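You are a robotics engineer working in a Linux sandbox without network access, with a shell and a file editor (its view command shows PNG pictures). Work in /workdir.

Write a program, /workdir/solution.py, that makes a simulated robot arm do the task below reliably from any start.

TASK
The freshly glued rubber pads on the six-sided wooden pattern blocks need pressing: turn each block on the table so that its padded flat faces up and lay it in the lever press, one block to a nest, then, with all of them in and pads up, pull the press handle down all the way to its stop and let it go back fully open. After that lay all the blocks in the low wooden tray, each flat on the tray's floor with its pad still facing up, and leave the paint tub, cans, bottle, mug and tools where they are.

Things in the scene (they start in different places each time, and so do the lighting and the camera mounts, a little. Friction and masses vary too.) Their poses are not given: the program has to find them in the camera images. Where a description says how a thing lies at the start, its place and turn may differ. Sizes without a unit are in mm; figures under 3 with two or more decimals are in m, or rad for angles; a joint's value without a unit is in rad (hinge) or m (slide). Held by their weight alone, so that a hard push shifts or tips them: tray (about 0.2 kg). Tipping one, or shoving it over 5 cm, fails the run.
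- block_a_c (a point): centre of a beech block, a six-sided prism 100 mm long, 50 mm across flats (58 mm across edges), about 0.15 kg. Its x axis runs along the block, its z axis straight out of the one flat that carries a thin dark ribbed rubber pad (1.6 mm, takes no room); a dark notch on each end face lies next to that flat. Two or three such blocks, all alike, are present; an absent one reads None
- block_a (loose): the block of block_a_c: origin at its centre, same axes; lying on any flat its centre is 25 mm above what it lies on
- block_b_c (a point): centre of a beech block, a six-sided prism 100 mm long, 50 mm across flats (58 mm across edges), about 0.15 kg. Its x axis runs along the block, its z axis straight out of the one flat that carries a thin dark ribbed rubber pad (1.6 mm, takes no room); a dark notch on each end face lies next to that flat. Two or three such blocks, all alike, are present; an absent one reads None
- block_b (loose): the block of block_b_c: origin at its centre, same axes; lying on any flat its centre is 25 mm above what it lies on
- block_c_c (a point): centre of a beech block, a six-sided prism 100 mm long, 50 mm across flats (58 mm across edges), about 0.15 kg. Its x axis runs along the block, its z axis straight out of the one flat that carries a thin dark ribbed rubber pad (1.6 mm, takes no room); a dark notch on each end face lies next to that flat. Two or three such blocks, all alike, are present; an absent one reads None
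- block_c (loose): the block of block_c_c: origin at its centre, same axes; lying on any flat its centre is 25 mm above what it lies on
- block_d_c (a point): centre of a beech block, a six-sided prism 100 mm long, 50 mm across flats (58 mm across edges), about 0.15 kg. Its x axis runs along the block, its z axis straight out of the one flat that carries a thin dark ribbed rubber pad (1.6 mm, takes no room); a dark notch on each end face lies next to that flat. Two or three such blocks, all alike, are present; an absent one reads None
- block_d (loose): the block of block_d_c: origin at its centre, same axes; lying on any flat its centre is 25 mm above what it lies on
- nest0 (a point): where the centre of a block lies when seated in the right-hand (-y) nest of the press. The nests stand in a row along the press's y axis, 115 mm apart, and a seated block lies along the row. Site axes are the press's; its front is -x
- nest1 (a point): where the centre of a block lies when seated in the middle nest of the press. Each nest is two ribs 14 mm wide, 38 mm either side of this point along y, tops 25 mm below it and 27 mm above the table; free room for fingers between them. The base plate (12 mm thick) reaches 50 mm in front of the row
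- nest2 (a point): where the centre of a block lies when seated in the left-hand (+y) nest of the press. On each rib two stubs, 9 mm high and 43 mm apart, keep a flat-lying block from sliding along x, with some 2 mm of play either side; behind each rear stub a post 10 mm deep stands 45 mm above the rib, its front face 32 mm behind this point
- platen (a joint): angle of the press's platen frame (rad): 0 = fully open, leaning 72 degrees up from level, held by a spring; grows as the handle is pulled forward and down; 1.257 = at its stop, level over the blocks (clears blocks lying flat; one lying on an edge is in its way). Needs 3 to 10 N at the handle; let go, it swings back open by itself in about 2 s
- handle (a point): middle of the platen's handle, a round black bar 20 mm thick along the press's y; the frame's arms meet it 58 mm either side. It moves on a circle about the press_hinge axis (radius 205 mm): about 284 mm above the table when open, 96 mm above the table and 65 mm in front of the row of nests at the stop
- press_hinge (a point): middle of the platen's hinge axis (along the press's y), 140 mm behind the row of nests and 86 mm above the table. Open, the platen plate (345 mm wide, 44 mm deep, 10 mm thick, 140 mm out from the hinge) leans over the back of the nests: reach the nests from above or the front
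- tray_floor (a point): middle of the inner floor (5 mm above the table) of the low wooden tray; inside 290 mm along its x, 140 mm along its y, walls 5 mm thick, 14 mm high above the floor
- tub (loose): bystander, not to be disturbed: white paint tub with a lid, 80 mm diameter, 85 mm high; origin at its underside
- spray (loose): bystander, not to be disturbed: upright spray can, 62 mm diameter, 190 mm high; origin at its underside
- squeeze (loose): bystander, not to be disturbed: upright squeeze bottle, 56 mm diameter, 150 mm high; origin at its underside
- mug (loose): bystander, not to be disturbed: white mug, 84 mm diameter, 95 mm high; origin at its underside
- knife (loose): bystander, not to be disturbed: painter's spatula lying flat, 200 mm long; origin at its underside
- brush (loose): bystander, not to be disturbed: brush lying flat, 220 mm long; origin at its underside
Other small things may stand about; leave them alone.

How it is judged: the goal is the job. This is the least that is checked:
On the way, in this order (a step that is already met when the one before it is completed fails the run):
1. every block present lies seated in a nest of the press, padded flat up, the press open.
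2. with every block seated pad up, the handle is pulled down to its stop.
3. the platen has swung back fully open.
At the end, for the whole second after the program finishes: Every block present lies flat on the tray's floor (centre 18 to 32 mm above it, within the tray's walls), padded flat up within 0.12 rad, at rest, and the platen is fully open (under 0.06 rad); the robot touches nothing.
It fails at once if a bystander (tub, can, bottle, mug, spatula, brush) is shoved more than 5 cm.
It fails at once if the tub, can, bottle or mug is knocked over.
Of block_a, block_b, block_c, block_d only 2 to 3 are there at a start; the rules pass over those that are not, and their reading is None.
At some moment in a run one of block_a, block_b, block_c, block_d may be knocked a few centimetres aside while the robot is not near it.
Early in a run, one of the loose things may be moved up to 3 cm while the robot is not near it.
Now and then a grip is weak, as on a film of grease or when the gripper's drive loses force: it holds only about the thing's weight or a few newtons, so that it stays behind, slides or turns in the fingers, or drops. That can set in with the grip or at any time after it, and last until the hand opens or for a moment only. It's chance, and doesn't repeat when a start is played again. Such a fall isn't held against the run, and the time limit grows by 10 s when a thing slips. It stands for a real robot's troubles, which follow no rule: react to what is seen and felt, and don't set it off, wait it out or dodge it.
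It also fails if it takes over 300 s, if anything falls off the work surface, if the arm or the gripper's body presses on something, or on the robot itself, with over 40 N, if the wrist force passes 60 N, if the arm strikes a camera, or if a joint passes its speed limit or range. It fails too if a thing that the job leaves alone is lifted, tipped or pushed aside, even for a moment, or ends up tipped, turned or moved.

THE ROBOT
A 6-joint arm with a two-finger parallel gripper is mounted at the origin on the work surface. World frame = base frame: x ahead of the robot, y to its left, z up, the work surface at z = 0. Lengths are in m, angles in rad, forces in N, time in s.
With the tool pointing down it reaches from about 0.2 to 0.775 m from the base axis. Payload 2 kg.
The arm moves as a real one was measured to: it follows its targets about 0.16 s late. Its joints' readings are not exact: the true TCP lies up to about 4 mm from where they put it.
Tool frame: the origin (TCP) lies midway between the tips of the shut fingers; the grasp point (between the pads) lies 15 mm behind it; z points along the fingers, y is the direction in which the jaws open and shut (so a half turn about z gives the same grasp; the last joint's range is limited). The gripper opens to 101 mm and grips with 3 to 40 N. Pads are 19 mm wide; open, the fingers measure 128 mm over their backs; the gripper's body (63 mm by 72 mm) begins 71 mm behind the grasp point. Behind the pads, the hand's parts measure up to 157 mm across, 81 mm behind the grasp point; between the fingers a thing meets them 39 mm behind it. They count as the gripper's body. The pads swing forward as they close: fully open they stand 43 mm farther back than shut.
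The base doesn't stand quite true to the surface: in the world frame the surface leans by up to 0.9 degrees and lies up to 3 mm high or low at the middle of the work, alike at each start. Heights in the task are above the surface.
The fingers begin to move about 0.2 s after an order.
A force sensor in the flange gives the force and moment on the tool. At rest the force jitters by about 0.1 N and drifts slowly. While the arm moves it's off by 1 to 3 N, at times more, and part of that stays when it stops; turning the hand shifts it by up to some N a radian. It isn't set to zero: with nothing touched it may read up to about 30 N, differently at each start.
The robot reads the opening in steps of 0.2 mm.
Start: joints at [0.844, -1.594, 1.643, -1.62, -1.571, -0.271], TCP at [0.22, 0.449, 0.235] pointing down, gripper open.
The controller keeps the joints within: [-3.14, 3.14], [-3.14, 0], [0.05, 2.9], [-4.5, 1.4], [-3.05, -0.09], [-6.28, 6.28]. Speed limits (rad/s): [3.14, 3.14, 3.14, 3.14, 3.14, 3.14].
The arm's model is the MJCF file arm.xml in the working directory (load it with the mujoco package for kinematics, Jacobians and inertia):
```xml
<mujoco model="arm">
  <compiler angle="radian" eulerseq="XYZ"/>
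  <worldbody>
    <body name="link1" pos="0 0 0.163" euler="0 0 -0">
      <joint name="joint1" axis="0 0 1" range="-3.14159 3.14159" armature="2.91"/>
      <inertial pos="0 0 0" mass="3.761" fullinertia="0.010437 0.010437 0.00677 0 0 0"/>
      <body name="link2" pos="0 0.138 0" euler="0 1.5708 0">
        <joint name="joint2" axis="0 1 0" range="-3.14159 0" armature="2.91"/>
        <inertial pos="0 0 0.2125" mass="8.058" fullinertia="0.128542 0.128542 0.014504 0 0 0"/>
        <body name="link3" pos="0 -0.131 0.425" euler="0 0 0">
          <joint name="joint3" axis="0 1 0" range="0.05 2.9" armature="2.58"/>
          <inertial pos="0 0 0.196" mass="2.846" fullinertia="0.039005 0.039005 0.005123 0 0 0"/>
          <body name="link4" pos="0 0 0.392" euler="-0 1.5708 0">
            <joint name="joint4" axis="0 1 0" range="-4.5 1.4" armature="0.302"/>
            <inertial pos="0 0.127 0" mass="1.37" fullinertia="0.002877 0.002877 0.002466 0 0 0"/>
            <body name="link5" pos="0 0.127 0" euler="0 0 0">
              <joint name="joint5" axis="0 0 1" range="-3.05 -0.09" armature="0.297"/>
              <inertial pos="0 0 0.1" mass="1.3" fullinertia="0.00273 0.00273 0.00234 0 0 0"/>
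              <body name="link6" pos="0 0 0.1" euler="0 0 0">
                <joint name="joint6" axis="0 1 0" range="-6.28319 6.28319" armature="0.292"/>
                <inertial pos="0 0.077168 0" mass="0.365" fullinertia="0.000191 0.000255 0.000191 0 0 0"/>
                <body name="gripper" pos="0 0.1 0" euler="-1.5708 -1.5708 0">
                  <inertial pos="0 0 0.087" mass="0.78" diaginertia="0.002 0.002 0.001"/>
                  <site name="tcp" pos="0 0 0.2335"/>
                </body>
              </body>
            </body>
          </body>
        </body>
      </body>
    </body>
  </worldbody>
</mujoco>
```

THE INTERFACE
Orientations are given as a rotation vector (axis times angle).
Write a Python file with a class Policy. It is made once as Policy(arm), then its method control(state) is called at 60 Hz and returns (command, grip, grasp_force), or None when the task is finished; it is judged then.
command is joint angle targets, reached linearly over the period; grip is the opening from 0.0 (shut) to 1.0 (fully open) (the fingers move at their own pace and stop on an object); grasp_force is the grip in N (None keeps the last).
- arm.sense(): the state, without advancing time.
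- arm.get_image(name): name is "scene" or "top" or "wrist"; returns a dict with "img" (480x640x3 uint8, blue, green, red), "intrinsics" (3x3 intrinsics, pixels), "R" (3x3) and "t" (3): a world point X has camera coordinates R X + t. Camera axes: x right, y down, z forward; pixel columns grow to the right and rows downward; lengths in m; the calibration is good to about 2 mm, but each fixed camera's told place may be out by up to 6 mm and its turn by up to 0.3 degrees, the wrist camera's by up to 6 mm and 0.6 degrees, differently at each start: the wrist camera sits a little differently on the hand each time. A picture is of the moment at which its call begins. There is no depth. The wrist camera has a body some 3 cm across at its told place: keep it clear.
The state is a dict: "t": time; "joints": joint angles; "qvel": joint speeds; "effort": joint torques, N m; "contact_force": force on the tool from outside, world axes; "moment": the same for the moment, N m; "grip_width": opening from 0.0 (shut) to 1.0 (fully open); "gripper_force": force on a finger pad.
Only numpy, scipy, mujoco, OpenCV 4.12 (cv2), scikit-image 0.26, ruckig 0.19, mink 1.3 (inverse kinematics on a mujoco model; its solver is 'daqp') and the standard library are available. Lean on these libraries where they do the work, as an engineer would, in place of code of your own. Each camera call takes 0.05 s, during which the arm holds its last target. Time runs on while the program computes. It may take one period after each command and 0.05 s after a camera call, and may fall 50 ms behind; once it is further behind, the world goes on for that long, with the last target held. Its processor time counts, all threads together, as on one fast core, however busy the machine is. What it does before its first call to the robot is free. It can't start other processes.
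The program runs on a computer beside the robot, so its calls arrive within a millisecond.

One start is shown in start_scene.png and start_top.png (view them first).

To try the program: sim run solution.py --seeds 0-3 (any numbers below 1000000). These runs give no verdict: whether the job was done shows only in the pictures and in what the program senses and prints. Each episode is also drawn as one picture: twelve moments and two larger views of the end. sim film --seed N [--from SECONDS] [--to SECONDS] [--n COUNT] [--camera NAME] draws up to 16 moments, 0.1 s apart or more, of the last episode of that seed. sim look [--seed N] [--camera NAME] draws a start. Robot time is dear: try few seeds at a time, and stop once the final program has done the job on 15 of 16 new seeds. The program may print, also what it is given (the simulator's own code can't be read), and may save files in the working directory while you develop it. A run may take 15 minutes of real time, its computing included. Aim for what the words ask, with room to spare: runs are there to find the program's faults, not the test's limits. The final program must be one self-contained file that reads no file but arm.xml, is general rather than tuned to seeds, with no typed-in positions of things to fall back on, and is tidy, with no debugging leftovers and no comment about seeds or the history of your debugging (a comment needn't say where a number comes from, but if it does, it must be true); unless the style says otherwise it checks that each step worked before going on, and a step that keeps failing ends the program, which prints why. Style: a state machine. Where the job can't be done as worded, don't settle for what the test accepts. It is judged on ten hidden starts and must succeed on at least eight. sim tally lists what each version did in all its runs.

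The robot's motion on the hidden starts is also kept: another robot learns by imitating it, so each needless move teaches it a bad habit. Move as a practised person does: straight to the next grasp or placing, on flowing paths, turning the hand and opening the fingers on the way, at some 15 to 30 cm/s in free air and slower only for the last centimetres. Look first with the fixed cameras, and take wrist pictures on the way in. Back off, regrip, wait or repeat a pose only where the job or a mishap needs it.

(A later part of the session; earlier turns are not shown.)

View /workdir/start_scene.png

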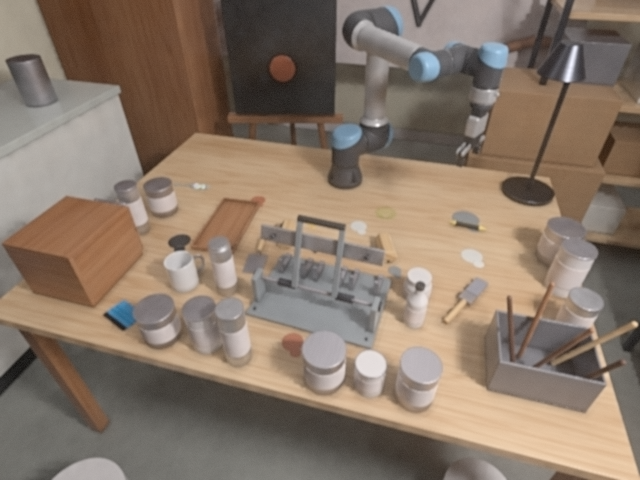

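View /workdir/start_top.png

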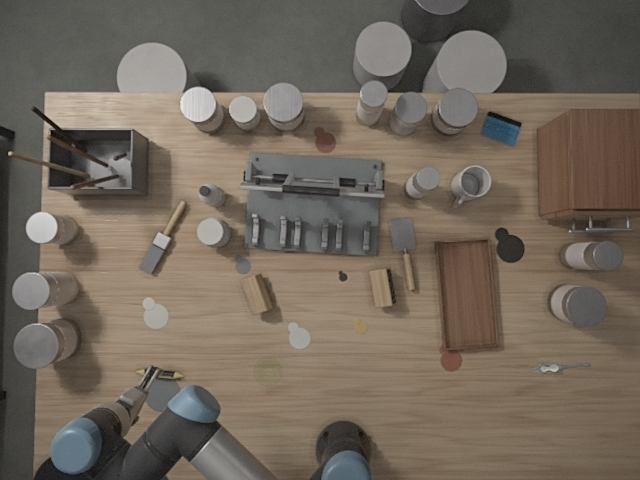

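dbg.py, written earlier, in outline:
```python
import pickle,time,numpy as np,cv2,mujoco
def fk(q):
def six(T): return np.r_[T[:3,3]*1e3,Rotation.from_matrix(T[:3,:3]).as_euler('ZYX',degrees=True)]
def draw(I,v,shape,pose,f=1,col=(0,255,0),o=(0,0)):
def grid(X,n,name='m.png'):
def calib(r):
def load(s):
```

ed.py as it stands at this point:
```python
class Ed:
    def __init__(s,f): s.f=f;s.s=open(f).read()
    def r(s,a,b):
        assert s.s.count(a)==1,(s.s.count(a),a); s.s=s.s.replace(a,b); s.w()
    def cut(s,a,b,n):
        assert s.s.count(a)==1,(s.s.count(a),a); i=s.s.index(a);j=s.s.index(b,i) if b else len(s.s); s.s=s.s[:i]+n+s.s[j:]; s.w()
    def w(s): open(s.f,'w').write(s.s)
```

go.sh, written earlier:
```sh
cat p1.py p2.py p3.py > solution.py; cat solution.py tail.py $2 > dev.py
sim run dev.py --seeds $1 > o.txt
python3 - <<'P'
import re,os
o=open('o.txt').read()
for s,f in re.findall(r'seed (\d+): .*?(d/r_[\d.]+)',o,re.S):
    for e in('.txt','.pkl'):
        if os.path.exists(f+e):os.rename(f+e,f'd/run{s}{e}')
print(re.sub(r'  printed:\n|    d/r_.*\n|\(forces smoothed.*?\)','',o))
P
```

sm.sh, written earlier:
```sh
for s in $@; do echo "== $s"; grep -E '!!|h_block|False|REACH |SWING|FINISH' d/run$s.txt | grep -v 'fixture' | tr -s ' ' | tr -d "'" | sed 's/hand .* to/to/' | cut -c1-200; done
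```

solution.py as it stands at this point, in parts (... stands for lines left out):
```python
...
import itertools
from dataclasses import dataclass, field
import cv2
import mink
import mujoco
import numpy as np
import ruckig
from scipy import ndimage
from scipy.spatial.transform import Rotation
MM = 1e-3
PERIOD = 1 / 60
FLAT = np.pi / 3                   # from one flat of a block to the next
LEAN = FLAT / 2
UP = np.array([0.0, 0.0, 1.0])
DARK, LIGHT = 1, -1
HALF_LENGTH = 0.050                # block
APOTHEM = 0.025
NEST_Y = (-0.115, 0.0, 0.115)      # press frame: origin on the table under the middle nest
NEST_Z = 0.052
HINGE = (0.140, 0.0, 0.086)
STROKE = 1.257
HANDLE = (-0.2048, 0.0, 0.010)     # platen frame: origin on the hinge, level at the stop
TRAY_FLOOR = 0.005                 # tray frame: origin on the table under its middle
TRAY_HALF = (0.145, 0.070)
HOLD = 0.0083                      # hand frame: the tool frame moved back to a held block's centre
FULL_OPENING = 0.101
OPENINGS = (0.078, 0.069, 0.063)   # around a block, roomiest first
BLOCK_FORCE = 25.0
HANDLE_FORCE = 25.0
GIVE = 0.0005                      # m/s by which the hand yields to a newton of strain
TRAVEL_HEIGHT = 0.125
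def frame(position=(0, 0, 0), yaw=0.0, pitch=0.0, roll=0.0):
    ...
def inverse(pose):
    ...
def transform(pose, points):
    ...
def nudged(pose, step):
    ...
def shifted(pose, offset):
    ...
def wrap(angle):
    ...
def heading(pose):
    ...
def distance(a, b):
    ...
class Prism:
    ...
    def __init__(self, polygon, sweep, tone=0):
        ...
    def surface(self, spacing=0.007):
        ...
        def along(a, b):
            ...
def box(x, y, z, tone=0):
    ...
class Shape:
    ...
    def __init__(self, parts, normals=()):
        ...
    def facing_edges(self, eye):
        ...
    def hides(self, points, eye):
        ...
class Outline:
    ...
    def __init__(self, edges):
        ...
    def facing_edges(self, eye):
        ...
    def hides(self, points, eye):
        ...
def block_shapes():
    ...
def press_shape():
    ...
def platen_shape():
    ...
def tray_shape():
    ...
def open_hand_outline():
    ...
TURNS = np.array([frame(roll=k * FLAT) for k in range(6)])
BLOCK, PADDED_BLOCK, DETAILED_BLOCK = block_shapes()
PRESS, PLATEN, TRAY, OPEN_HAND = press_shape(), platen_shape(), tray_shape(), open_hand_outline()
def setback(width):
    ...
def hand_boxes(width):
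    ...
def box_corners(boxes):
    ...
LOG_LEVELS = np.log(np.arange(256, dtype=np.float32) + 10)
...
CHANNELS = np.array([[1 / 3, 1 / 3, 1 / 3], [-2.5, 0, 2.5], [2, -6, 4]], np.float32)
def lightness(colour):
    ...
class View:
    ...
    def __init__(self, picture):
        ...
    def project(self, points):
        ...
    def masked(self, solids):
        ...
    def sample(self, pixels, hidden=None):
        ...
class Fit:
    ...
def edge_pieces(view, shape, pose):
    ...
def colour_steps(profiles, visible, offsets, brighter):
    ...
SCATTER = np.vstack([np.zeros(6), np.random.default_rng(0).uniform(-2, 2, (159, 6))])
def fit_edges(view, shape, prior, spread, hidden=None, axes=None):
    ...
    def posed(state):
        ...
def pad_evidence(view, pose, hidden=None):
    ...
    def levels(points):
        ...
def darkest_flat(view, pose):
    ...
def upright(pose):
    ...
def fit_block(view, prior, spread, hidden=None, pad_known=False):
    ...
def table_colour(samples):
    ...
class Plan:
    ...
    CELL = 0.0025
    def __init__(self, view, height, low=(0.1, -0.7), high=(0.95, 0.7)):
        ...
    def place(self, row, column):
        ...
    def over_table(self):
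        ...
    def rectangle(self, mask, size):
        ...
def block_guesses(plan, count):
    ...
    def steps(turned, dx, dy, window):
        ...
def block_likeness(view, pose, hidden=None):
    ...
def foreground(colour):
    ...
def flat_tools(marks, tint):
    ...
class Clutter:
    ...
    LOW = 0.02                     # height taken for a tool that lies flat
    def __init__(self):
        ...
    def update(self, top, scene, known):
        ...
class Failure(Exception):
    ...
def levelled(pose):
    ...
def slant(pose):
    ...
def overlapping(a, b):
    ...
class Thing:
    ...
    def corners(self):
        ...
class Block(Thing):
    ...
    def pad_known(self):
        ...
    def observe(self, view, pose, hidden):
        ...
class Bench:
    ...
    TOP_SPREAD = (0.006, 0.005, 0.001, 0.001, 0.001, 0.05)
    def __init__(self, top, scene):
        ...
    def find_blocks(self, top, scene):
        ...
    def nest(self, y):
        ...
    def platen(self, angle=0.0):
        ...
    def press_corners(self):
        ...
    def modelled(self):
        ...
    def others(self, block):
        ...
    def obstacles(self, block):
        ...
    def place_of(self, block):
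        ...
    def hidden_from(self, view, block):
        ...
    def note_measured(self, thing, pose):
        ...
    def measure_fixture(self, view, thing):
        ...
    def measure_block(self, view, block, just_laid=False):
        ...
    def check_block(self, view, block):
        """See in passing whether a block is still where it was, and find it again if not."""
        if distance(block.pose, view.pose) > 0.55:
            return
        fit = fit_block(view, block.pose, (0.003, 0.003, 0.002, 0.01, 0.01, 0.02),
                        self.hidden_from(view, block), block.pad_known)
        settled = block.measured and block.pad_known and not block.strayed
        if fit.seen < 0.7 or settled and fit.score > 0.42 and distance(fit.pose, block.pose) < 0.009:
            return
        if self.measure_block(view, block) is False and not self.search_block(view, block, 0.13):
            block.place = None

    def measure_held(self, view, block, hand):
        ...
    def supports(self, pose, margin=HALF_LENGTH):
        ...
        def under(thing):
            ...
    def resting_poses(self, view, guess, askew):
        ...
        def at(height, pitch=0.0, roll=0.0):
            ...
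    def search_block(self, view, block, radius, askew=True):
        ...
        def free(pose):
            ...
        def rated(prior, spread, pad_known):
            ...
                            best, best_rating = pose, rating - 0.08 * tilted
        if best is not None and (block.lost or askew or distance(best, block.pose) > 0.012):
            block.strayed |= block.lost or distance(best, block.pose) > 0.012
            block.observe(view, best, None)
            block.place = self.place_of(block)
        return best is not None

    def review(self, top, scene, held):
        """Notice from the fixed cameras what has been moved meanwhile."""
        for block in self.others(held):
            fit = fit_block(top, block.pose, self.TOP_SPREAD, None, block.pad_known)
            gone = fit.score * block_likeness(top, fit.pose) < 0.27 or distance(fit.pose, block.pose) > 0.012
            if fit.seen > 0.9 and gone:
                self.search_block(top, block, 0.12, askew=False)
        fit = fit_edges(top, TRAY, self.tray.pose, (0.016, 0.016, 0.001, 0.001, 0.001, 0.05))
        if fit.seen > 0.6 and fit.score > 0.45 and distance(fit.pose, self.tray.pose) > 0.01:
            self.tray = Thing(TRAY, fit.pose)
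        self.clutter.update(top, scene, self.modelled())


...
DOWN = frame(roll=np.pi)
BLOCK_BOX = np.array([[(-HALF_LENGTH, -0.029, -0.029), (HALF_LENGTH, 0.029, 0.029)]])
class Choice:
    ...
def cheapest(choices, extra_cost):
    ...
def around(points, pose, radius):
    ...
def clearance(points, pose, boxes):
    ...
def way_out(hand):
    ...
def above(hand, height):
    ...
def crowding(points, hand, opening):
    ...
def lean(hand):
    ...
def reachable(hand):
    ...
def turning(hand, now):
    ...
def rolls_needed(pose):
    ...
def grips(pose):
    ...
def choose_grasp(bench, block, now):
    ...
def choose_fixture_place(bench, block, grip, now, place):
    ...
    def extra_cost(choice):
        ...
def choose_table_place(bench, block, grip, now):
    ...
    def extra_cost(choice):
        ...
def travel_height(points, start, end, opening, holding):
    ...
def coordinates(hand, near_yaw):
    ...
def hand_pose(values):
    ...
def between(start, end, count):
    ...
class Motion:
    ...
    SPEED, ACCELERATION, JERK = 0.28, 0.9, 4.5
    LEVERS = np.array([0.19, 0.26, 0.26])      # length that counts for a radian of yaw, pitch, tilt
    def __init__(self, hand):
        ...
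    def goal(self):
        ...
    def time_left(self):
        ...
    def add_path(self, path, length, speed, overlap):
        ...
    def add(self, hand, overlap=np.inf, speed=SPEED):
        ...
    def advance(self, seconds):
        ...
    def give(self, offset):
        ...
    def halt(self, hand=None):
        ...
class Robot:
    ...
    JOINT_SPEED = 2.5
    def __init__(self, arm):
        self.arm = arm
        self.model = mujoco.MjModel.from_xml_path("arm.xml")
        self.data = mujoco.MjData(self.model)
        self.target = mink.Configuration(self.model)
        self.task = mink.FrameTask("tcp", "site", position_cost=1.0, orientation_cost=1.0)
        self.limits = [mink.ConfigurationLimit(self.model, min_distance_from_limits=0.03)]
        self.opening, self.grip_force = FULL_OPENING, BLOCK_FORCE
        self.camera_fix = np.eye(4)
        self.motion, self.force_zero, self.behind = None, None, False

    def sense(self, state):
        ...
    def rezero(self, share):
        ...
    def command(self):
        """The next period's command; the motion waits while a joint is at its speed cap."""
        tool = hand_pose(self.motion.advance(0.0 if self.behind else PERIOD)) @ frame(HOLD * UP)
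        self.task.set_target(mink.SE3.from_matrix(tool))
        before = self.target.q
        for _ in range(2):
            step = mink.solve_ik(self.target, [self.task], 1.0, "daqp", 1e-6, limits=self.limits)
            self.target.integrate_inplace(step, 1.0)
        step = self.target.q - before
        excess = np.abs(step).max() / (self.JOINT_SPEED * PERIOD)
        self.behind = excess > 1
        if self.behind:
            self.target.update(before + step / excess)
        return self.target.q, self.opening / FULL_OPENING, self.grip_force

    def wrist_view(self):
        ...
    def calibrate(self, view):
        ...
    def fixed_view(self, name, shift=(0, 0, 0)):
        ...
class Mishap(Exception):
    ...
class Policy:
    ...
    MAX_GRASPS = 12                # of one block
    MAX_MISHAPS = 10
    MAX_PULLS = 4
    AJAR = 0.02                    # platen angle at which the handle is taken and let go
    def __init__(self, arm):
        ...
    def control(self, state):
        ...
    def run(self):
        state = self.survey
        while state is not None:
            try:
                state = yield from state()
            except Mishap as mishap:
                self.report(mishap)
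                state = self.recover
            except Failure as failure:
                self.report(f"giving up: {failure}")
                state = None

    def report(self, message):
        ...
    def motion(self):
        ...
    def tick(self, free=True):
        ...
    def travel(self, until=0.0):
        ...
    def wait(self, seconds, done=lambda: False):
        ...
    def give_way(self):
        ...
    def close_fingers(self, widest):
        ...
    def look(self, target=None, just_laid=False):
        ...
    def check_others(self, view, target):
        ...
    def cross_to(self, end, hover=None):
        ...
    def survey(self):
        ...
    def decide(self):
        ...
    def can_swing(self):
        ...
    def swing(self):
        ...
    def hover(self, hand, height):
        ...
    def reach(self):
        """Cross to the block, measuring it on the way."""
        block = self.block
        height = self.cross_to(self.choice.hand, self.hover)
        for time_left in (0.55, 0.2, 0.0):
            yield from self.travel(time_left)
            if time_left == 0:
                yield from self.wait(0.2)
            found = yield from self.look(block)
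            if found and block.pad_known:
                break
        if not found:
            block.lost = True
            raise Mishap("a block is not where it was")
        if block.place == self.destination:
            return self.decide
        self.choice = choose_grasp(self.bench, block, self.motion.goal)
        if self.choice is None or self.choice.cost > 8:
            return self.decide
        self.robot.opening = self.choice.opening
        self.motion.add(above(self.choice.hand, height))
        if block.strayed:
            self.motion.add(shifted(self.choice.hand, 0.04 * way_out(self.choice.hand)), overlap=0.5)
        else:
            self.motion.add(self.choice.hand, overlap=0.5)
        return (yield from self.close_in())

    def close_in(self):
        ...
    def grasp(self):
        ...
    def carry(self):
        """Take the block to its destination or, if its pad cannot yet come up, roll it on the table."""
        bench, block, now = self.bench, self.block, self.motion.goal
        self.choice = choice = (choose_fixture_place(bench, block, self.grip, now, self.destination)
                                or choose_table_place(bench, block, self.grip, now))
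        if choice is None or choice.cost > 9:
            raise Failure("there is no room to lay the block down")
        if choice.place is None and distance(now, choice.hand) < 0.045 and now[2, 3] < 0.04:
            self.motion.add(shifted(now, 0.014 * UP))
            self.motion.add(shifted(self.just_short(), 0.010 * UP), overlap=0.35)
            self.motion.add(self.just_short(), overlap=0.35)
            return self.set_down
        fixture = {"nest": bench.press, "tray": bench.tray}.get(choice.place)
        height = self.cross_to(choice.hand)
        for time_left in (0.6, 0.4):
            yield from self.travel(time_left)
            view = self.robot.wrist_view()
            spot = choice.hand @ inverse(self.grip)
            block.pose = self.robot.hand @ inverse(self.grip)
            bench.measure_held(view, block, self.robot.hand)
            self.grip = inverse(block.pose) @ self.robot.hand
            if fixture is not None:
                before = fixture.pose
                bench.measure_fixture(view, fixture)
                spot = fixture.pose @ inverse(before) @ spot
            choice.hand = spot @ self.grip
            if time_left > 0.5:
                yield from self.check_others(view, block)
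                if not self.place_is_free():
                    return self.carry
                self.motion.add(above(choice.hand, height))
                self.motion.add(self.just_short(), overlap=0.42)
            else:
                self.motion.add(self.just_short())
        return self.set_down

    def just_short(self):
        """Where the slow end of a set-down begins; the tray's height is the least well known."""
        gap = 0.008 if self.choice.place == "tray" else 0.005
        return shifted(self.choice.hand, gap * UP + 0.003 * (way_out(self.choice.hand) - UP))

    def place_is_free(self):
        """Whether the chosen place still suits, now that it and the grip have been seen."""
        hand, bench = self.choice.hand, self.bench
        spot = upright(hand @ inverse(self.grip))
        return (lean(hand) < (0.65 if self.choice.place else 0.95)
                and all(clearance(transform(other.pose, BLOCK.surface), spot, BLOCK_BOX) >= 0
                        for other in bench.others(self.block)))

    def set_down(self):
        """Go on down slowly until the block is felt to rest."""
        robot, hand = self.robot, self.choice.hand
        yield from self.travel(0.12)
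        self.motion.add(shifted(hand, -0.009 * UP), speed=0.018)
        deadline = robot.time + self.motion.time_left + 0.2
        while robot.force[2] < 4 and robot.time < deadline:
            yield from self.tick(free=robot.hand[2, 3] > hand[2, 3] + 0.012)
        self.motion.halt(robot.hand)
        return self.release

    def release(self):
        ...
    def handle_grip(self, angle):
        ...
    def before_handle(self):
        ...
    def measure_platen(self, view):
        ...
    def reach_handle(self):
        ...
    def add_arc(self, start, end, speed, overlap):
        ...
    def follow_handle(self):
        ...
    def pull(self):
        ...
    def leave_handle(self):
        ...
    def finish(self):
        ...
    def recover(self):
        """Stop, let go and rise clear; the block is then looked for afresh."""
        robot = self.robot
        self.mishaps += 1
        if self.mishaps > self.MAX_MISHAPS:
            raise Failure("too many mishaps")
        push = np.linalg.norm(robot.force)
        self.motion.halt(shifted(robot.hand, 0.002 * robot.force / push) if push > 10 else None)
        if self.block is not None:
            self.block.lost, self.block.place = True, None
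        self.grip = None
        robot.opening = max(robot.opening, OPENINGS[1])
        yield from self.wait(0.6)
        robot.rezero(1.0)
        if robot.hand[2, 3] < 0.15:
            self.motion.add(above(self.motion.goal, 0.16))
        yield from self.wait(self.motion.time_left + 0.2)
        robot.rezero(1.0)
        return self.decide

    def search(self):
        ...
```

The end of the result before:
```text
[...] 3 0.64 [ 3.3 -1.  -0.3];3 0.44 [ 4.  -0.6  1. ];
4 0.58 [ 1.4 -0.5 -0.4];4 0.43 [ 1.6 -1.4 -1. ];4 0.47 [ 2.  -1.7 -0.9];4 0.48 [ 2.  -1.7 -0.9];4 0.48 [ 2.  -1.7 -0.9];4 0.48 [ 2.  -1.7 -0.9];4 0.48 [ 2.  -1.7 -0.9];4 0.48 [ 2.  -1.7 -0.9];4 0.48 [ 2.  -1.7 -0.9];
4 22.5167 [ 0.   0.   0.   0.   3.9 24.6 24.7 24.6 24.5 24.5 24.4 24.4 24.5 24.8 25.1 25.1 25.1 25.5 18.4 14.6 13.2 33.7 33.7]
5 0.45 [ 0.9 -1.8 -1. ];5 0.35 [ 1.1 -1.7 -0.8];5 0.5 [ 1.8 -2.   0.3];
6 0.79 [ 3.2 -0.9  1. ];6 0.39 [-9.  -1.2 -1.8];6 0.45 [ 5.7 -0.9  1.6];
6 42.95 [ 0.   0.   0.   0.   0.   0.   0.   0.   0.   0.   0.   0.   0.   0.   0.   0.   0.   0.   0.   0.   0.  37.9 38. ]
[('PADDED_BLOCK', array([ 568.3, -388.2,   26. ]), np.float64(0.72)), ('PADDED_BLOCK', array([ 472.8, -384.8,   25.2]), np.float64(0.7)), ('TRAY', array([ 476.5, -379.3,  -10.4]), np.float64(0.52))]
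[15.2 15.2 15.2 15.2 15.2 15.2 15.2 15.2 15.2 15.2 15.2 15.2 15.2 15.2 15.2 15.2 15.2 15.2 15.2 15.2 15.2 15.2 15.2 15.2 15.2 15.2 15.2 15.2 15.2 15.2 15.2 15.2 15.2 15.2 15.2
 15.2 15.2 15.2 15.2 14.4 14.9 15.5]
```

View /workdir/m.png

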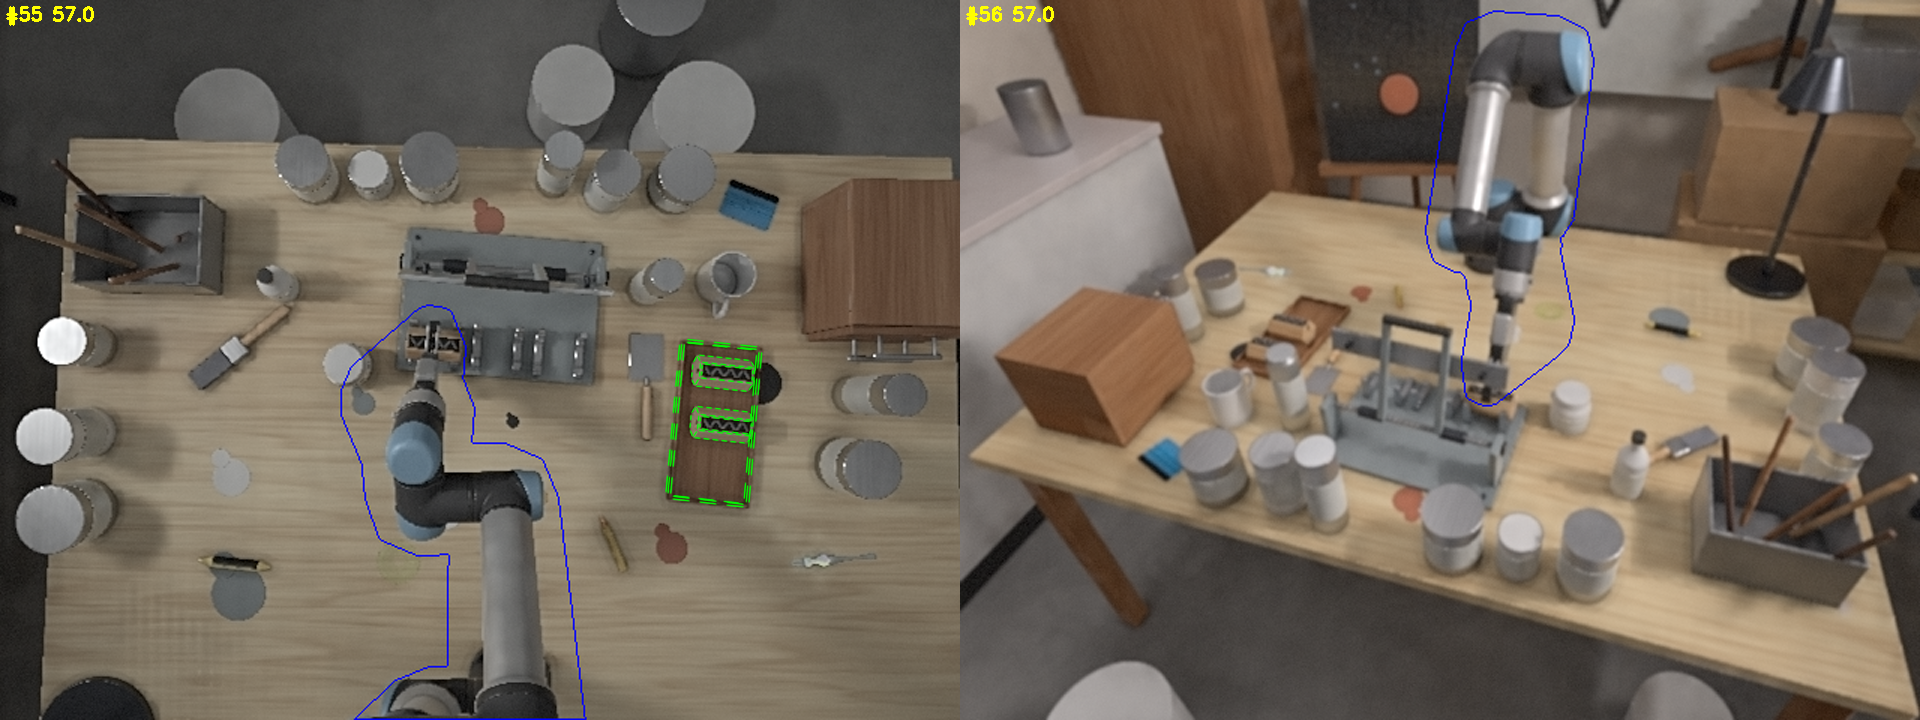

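```bash
cd /workdir; cat > sp.py <<'E'
from dbg import *
import sys
TR,P=load(sys.argv[1]);t=TR[:,0];v=np.linalg.norm(np.diff(TR[:,1:4],axis=0),axis=1)/np.diff(t);X=[]
ev=[(float(l.split()[0]),l.split()[1]) for l in open(f'd/run{sys.argv[1]}.txt') if l.split()[1].isupper()]
for a in np.arange(0,t[-1],15):
    I=np.full((300,1800,3),255,'u1')
    for y in(100,200,300):cv2.line(I,(0,int(290-y*.75)),(1800,int(290-y*.75)),(220,220,220))
    for y,c in((v,(255,0,0)),(TR[1:,3],(0,160,0)),(np.linalg.norm(TR[1:,7:10],axis=1)*5,(0,0,255))):cv2.polylines(I,[np.int32(np.c_[(t[1:]-a)*120,290-y*.75])],False,c,1,16)
    for i,(x,n) in enumerate(ev):cv2.putText(I,'|'+n,(int((x-a)*120),12+12*(i%2)),0,.4,(0,0,0))
    X.append(I)
I=np.full((500,1800,3),255,'u1');cv2.polylines(I,[np.int32(np.c_[600-TR[:,2]*1.2,480-TR[:,3]*1.2]),np.int32(np.c_[950+TR[:,1]*1.2,480-TR[:,3]*1.2])],False,(0,0,0),1,16)
cv2.imwrite('m.png',np.vstack(X+[I]))
E
python3 sp.py 3
```

View /workdir/m.png

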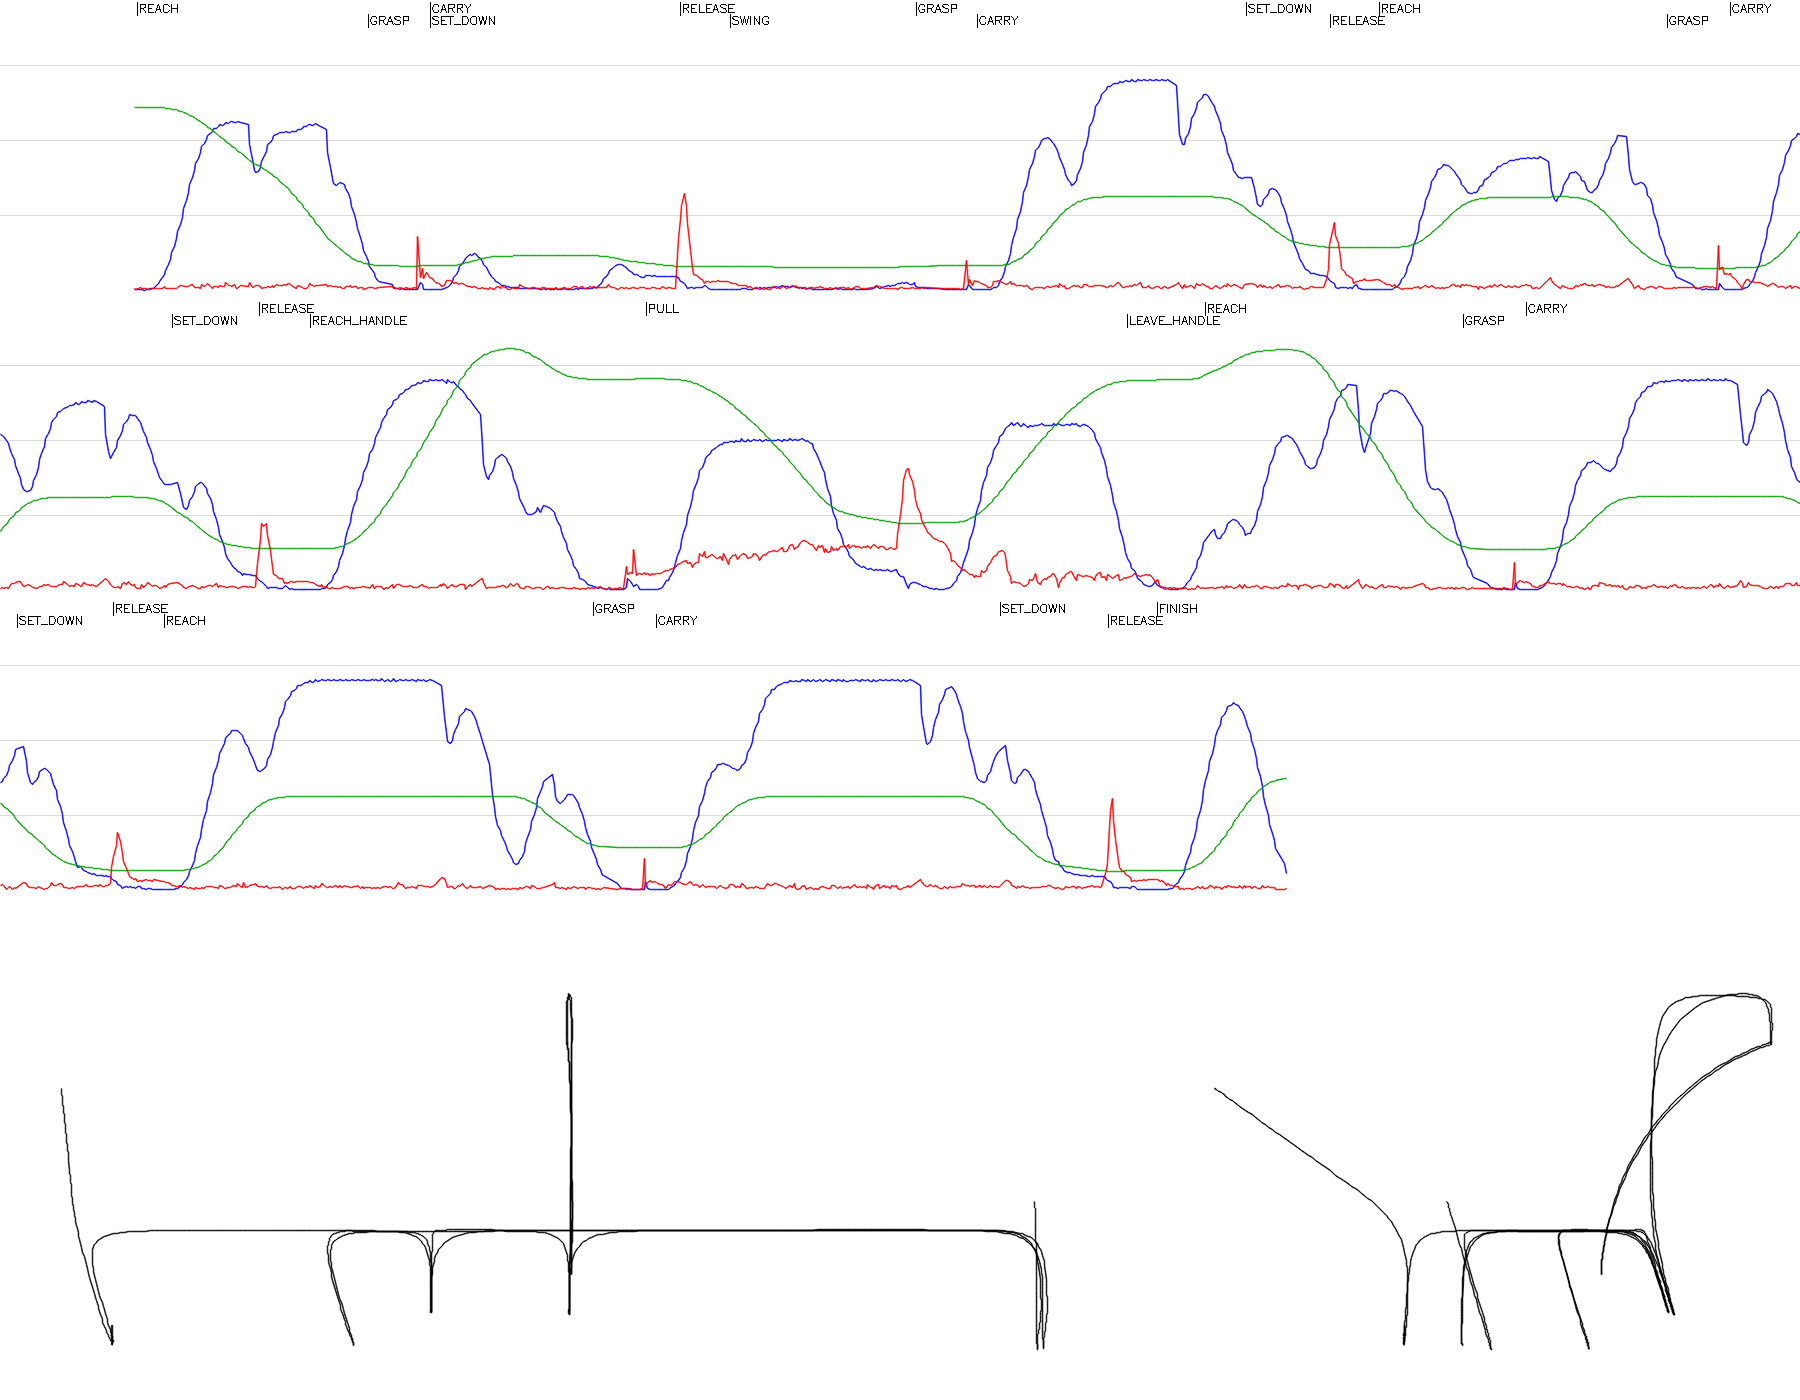

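```bash
cd /workdir; python3 - <<'E'
from ed import Ed
e=Ed('p3.py')
e.r("""the motion waits while a joint is at its speed cap.\"\"\"
        tool = hand_pose(self.motion.advance(0.0 if self.behind else PERIOD))""","""the motion makes up for a camera call, and waits for a capped joint.\"\"\"
        elapsed, self.commanded = np.clip(self.time - self.commanded, PERIOD, 3 * PERIOD), self.time
        tool = hand_pose(self.motion.advance(0.0 if self.behind else elapsed))""")
e.r("        self.motion, self.force_zero, self.behind = None, None, False","        self.motion = self.force_zero = None\n        self.commanded, self.behind = 0.0, False")
e.r("(0.55, 0.2, 0.0)","(0.6, 0.42, 0.15, 0.0)")
e.r("        self.motion.halt(robot.hand)\n        return self.release","        self.motion.halt(shifted(robot.hand, 0.0005 * UP))\n        return self.release")
e.cut("    def review(","        fit = fit_edges(top, TRAY, self.tray.pose",'''    def review_blocks(self, top, held):
        """Notice from the top camera whether a block has been knocked aside."""
        for block in self.others(held):
            fit = fit_block(top, block.pose, self.TOP_SPREAD, None, block.pad_known)
            gone = fit.score * block_likeness(top, fit.pose) < 0.27 or distance(fit.pose, block.pose) > 0.012
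            if fit.seen > 0.85 and gone:
                self.search_block(top, block, 0.12, askew=False)

    def review(self, top, scene, held):
        """Notice from the fixed cameras what has been moved meanwhile."""
        self.review_blocks(top, held)
''')
e.cut('        fixture = {"nest"','    def just_short','''        height = self.cross_to(choice.hand)
        neighbours = [(other, other.pose) for other in bench.others(block) if distance(other.pose, choice.hand) < 0.17]
        if neighbours and choice.place == "tray":
            yield from self.travel(0.95)
            bench.review_blocks(self.robot.fixed_view("top", bench.top_shift), block)
        for descending in (False, True):
            yield from self.travel(0.45 if descending else 0.65)
            view = self.robot.wrist_view()
            self.correct_place(view)
            yield from self.check_others(view, block)
            if (lean(choice.hand) > (0.7 if choice.place else 1.0)
                    or any(distance(other.pose, pose) > 0.012 for other, pose in neighbours)):
                self.count_mishap("the place no longer suits")
                if descending:
                    self.motion.halt()
                return self.carry
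            if descending:
                self.motion.add(self.just_short())
            else:
                self.motion.add(above(choice.hand, height))
                self.motion.add(self.just_short(), overlap=0.42)
        return self.set_down

    def correct_place(self, view):
        """Correct the hand's goal for how the block sits in it and where the press or tray really is."""
        bench, block, hand, choice = self.bench, self.block, self.robot.hand, self.choice
        spot = choice.hand @ inverse(self.grip)
        block.pose = hand @ inverse(self.grip)
        bench.measure_held(view, block, hand)
        self.grip = inverse(block.pose) @ hand
        if choice.place is not None:
            fixture = bench.press if choice.place == "nest" else bench.tray
            before = fixture.pose
            bench.measure_fixture(view, fixture)
            spot = fixture.pose @ inverse(before) @ spot
        choice.hand = spot @ self.grip

''')
e.cut("    def place_is_free","    def set_down","")
e.r("""            except Mishap as mishap:
                self.report(mishap)
                state = self.recover
            except Failure as failure:
                self.report(f"giving up: {failure}")
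                state = None
""","""                if self.mishaps > self.MAX_MISHAPS:
                    raise Failure("too many mishaps")
            except Mishap as mishap:
                self.count_mishap(mishap)
                state = self.recover
            except Failure as failure:
                self.report(f"giving up: {failure}")
                state = None

    def count_mishap(self, message):
        self.mishaps += 1
        self.report(message)
""")
e.r("""        self.mishaps += 1
        if self.mishaps > self.MAX_MISHAPS:
            raise Failure("too many mishaps")
        push""","        push")
e.r("if fit.seen < 0.7 or settled and","if fit.seen < 0.6 or settled and")
e.r("False if fit.seen > 0.7 else None","False if fit.seen > 0.6 else None")
E
cat > inj.py <<'E'
_c2=Policy.control;_rng=np.random.default_rng();_I=dict(nest=[_rng.integers(1,3),_rng.uniform(.03,.10)],tray=[_rng.integers(1,3),_rng.uniform(.04,.16)]);_st=dict(until=0,last=None)
def c2(s,st):
    r=_c2(s,st)
    if r is None:return r
    if s.grip is not None and s.choice.place in _I:
        I=_I[s.choice.place]
        if s.choice is not _st['last']:_st['last']=s.choice;I[0]-=1
        if I[0]==0 and np.linalg.norm((s.robot.hand-s.choice.hand)[:2,3])<I[1]+.05:I[0]=-1;_st['until']=st['t']+.3;L('!! INJECT',s.choice.place,I[1])
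    return (r[0],.66,r[2]) if st['t']<_st['until'] else r
Policy.control=c2
E
sh go.sh 7-10 inj.py; sh sm.sh 7 8 9 10
```

```text
seed 7: ran (77.03 s, 1.49 s of it while the program computed)
  peaks : {'wrist_N': 36.4, 'joint_speed': 0.77}
    16.9 s: the block slipped out of the fingers
    42.0 s: the block slipped out of the fingers
    47.6 s: the hand met something
    75.7 s: done: 2 blocks pressed and in the tray
seed 8: ran (67.8 s, 2.1 s of it while the program computed)
  peaks : {'wrist_N': 31.36, 'joint_speed': 0.67}
    5.8 s: the block slipped out of the fingers
    27.8 s: a block has left its nest
    57.1 s: the block slipped out of the fingers
    66.5 s: done: 2 blocks pressed and in the tray
seed 9: ran (88.83 s, 2.19 s of it while the program computed)
  peaks : {'wrist_N': 34.46, 'joint_speed': 0.58}
    17.2 s: the block slipped out of the fingers
    23.9 s: the hand met something
    54.9 s: the block slipped out of the fingers
    60.7 s: the block slipped out of the fingers
    87.5 s: done: 2 blocks pressed and in the tray
seed 10: ran (92.55 s, 1.27 s of it while the program computed)
  peaks : {'wrist_N': 30.81, 'joint_speed': 0.62}
    24.9 s: the block slipped out of the fingers
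    63.0 s: the block slipped out of the fingers
    91.2 s: done: 3 blocks pressed and in the tray
seed 7 drawn, picture: /workdir/pics/film_37_7.png
seed 8 drawn, picture: /workdir/pics/film_37_8.png
seed 9 drawn, picture: /workdir/pics/film_37_9.png
seed 10 drawn, picture: /workdir/pics/film_37_10.png
4 run

== 7
 1.02 REACH 1 to [459.4 203.3 24.8 21.7 -0. -30.1] 78.00 1.19 None
 6.23 SWING 1 to [455.9 203.8 26.8 21.5 -0.5 -30.4] 78.00 0.01 None
 11.73 REACH 0 to [430.6 40.2 24.1 7. -0. 30. ] 78.00 0.43 None
 16.23 !! INJECT nest 0.03
 16.68 re_held #19 0 False [0.11/0.8, 0.12/0.8, 0.15/0.7, 0.11/0.8, 0.20/0.6, 0.14/0.9] [575. -29.4 115.1 84.8 -1. 1.6] d [0. 0. 0.] -2.00 None 41ms
 16.93 !! the block slipped out of the fingers
 18.63 h_block #20 0 True [0.60/1.0, L0.92, 0.38/1.0] [453.9 15.7 24.1 67.8 0. 120.4] d [-136. 47. -60.4] 0.00 None 76ms
 18.63 REACH 0 to [453.9 15.7 24.1 67.8 0. 30.4] 78.00 1.18 None
 24.60 SWING 0 to [451.4 17.5 26.7 68.3 -0.3 29.5] 78.00 0.10 None
 37.40 REACH 0 to [598.3 -31.8 53.5 87.5 -0.4 -30.6] 78.00 0.14 None
 41.35 !! INJECT tray 0.09
 41.97 re_held #40 0 False [0.11/0.6, 0.18/0.6, 0.14/0.6, 0.16/0.6, 0.14/0.6, 0.16/0.5] [ 538.7 -297.4 105.2 93.4 0.8 -0.2] d [0. 0. 0.] -2.00 None 36ms
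 42.05 !! the block slipped out of the fingers
 43.75 h_block #41 0 True [0.51/1.0, L0.82, 0.24/1.0, 0.42/1.0, 0.28/1.0, 0.28/1.0, 0.27/0.8, 0.14/0.9] [ 580.9 -272.5 33.4 94.7 -9.2 112.1] d [ 38.6 27.1 -58.1] -1.50 None 278ms
 43.75 REACH 0 to [ 583.3 -302. 28.6 94.7 -9.2 22.1] 78.00 1.93 None
 47.57 !! the hand met something
 49.35 h_block #46 0 True [0.52/1.0, L0.82, 0.30/1.0, 0.41/1.0, 0.34/1.0, 0.42/1.0, L0.69, 0.26/1.0] [ 578.1 -270. 38.5 98.2 -0.7 111.4] d [-0.1 3. 4.9] -0.20 None 327ms
 49.35 REACH 0 to [ 578.1 -270. 38.5 98.2 -0.7 21.4] 78.00 1.30 None
 57.34 SWING 0 to [ 495.4 -452.3 17.8 95. -0.2 30.1] 78.00 1.16 None
 61.83 SWING 0 to [ 491.9 -452.8 19.3 94.9 -0.3 29.5] 78.00 0.16 None
 67.01 REACH 1 to [607.5 199.3 57.7 87.9 -0.6 -30.1] 78.00 0.17 None
 74.69 FINISH 1 hand [ 462.8 -309.3 26.9 93.7 0.6 -30. ] F [-0.2 -0.1 2. ] w75.6 sq0
 75.72 !! done: 2 blocks pressed and in the tray
== 8
 1.12 REACH 0 to [512.4 408.5 26.1 15.2 -0.2 29.9] 78.00 0.22 None
 5.12 !! INJECT nest 0.06
 5.64 re_held #8 0 False [0.08/0.7, 0.10/0.8, 0.08/0.7, 0.12/0.8, 0.11/0.9, 0.10/0.9] [571.9 204.2 118.2 88.1 -1.3 2.6] d [0. 0. 0.] -2.00 None 44ms
 5.83 !! the block slipped out of the fingers
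 7.49 h_block #9 0 True [0.42/1.0, 0.25/1.0, 0.33/1.0, 0.20/1.0, 0.22/1.0, 0.12/1.0, 0.25/1.0, 0.11/1.0] [590.4 213.1 59.1 122.7 -16.9 80.9] d [ 10.5 17.2 -41.2] -1.50 None 663ms
 7.49 REACH 1 to [ 441.7 -139.2 24.9 22.9 0. -30. ] 78.00 0.31 None
 14.24 REACH 0 to [573.5 234.7 69.4 123. -17.6 -6.1] 78.00 2.62 None
 20.77 SWING 0 to [449.2 212.7 29.6 122.6 0.1 30. ] 78.00 0.23 None
 27.43 e_block #31 0 False [0.19/1.0, 0.20/1.0] [590.3 194.6 57.1 90.7 -0.5 -0.6] d [0. 0. 0.] -2.00 nest 12ms
 27.43 h_block #31 0 False [0.32/1.0, 0.19/1.0, 0.36/1.0, 0.27/1.0, 0.25/1.0, 0.15/1.0, 0.19/1.0, 0.14/1.0] [590.3 194.6 57.1 90.7 -0.5 -0.6] d [0. 0. 0.] -2.00 nest 331ms
 27.80 !! a block has left its nest
 27.80 REACH 0 to [590.3 194.6 57.1 90.7 -0.5 -30.6] 78.00 0.15 None
 29.00 e_block #32 0 False [0.22/1.0, 0.21/1.0] [590.3 194.6 57.1 90.7 -0.5 -0.6] d [0. 0. 0.] -2.00 None 12ms
 29.00 h_block #32 0 True [0.22/1.0, 0.14/1.0, 0.21/1.0, 0.13/1.0, 0.34/0.6, 0.22/0.6, 0.57/0.6, L0.96] [588.2 266.5 53.8 102.6 -0. -0.2] d [-2.2 71.9 -3.4] -0.20 None 76ms
 41.77 REACH 1 to [593.1 -35.2 53.4 90.6 -0.5 -30.3] 78.00 0.15 None
 50.55 REACH 0 to [589.7 193.8 56.6 89.6 -0.1 -30.4] 78.00 0.17 None
 56.45 !! INJECT tray 0.10
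 57.15 !! the block slipped out of the fingers
 58.82 h_block #55 0 True [0.44/1.0, L0.96, 0.17/1.0, 0.45/0.8, L0.00, 0.21/0.7, 0.46/0.9, L0.00] [ 440.3 -283.8 34.7 35.9 -11.7 55. ] d [ 55.8 46.8 -69.5] 0.00 None 323ms
 58.82 REACH 0 to [ 416.5 -301. 28.6 35.9 -11.7 25. ] 78.00 1.03 None
 65.45 FINISH 0 hand [ 406.3 -351. 25.1 84.7 -0.9 -30. ] F [-0.8 0.2 2.4] w75.6 sq0
 66.50 !! done: 2 blocks pressed and in the tray
== 9
 1.08 REACH 1 to [474.5 397.9 27.5 9.5 -0.4 -29.8] 78.00 0.24 None
 6.93 REACH 0 to [457.6 -26. 25. 11.6 0. 30. ] 78.00 1.44 None
 12.92 SWING 0 to [455.8 -29. 23.8 12.2 -0.3 -30.1] 78.00 0.00 None
 16.52 !! INJECT nest 0.03
 17.05 re_held #19 0 False [0.14/0.7, 0.18/0.6, 0.11/0.7, 0.18/0.7, 0.15/0.7, 0.19/0.7] [583.2 -23.2 116.5 -85.9 0.1 -2. ] d [0. 0. 0.] -2.00 None 44ms
 17.22 !! the block slipped out of the fingers
 18.88 h_block #20 0 True [0.61/0.8, L0.95, 0.40/0.8] [478. -69.7 25.9 -54.8 0.2 59. ] d [-114.4 -46.3 -72.8] 0.00 None 72ms
 18.88 REACH 0 to [478. -69.7 25.9 -54.8 0.2 29. ] 78.00 0.21 None
 23.92 !! the hand met something
 25.70 h_block #26 0 True [0.54/1.0, L0.97, 0.29/1.0, 0.26/0.7, 0.14/0.8, 0.28/1.0, 0.12/1.0, 0.21/1.0] [467.4 -74.8 25.8 -54.7 0.2 120. ] d [ 10.5 -29.9 -11.7] -0.20 None 463ms
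 25.70 REACH 0 to [467.4 -74.8 25.8 -54.7 0.2 30. ] 78.00 1.06 None
 32.25 SWING 0 to [444. -46.9 24.3 -53. 0.1 30.1] 78.00 1.06 None
 36.62 SWING 0 to [445.6 -45.6 26.2 -52.9 0.2 30.2] 78.00 0.06 None
 50.07 REACH 0 to [604.8 -22.7 53.5 90.3 -0.4 -30.5] 78.00 0.15 None
 54.22 !! INJECT tray 0.06
 54.75 re_held #51 0 False [0.11/0.7, 0.12/0.7, 0.14/0.7, 0.13/0.8, 0.12/0.7, 0.10/0.8] [ 521.2 -338.1 104.4 89.7 1. 0.1] d [0. 0. 0.] -2.00 None 36ms
 54.92 !! the block slipped out of the fingers
 56.67 h_block #52 0 True [0.48/1.0, L0.69, 0.27/1.0, 0.35/0.9, 0.18/1.0, 0.31/1.0, 0.16/1.0, 0.26/1.0] [ 578.5 -357. 26.1 90.5 -0.1 169.4] d [ 49.6 -15.2 -51.3] -1.50 None 480ms
 56.67 REACH 0 to [ 578.5 -357. 26.1 90.5 -0.1 19.4] 78.00 2.16 None
 60.74 !! the block slipped out of the fingers
 62.38 h_block #57 0 True [0.46/1.0, L0.28, 0.25/1.0, 0.28/0.7, 0.15/0.7, 0.25/0.6, 0.13/0.7, 0.26/0.4] [ 577.8 -356. 28.3 91.5 4.8 171.1] d [ -2.7 0.7 -23.2] -0.20 None 384ms
 62.38 REACH 0 to [ 577.8 -356. 28.3 91.5 4.8 21.1] 78.00 2.16 None
 69.74 SWING 0 to [ 436.5 -496.8 18.4 90.1 -0.3 29.9] 78.00 1.15 None
 74.21 SWING 0 to [ 435.5 -497.7 18.2 90.7 0.1 30. ] 78.00 0.15 None
 79.39 REACH 1 to [603.4 91.8 55. 90.3 -0.3 -30.1] 78.00 0.15 None
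 86.49 FINISH 1 hand [ 454.3 -344.7 25.9 90.2 0.6 -29.9] F [-0.2 -0.1 3.2] w75.6 sq0
 87.53 !! done: 2 blocks pressed and in the tray
== 10
 0.93 REACH 2 to [403.5 440.3 28.6 1.1 -0.2 29.9] 78.00 2.27 None
 2.77 h_block #5 1 False [0.43/0.9, L0.26, 0.37/0.9, 0.52/1.0, L0.50, 0.43/1.0, L0.49, 0.27/0.6] [454.9 187.6 25. 172.4 -0. 120. ] d [0. 0. 0.] 0.00 None 82ms
 5.55 SWING 2 to [401.3 440.3 32.8 0.8 -0.1 30.2] 78.00 1.00 None
 9.97 SWING 2 to [400.8 441.9 33. 1.2 -0.1 30.2] 78.00 0.00 None
 15.05 REACH 1 to [450.3 190.1 28.4 -8.6 -0.2 -29.6] 78.00 1.42 None
 20.75 SWING 1 to [448.9 187.8 26.8 -8.5 -0.3 -30.2] 78.00 0.00 None
 24.15 !! INJECT nest 0.07
 24.68 re_held #28 1 False [0.12/0.7, 0.13/0.7, 0.15/0.7, 0.13/0.7, 0.16/0.7, 0.17/0.7] [590.5 80.6 116.5 91.6 0.1 1.4] d [0. 0. 0.] -2.00 None 47ms
 24.85 !! the block slipped out of the fingers
 26.53 h_block #29 1 True [0.45/0.6, L0.97, 0.32/0.5, 0.26/0.9, 0.15/0.9, 0.21/0.8, 0.14/0.8, 0.19/0.9] [467. 6.9 19.2 140.9 1.7 2.6] d [-133.8 -68.7 -80.3] -0.20 None 327ms
 26.53 REACH 1 to [467. 6.9 19.2 -39.1 -1.7 27.4] 78.00 0.26 None
 32.91 SWING 1 to [463.5 4.5 23.6 -38.8 -0.2 -29.9] 78.00 0.03 None
 38.01 REACH 0 to [ 447.1 -128.5 25. -4.1 -0.1 -29.9] 78.00 0.38 None
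 51.58 REACH 0 to [614.4 73.8 55.6 -92.3 0.2 30.2] 78.00 0.16 None
 57.89 REACH 1 to [610.4 -40.9 53.5 -92.3 0.2 30.4] 78.00 0.18 None
 62.26 !! INJECT tray 0.10
 62.94 re_held #64 1 False [0.20/0.6, 0.17/0.5, 0.15/0.5, 0.23/0.5, 0.20/0.5, 0.18/0.5] [ 490.2 -332.3 104.2 94.2 -0. -0.2] d [0. 0. 0.] -2.00 None 36ms
 63.01 !! the block slipped out of the fingers
 64.67 h_block #65 1 True [0.54/1.0, 0.51/1.0, L0.92, 0.31/1.0, 0.32/1.0, 0.17/1.0, 0.36/1.0, 0.24/1.0] [ 538.4 -307.9 34.1 92.3 -6.9 53.7] d [ 45.8 26.4 -59.4] 0.00 None 276ms
 64.67 REACH 1 to [ 538.4 -307.9 34.1 -87.7 6.9 36.3] 78.00 1.23 None
 71.97 SWING 1 to [ 458.7 -196.3 20. -87.4 0.6 -30.2] 78.00 1.15 None
 76.52 SWING 1 to [ 455.3 -197.3 26. -86.8 -0.2 -29.4] 78.00 0.14 None
 81.92 REACH 2 to [618.2 188.3 57.9 -92.6 0.6 30.3] 78.00 0.19 None
 90.17 FINISH 2 hand [ 430.2 -337.5 26.3 -85.5 -0.3 30. ] F [ 0.2 -0.1 2.7] w77.3 sq0
 91.25 !! done: 3 blocks pressed and in the tray
```

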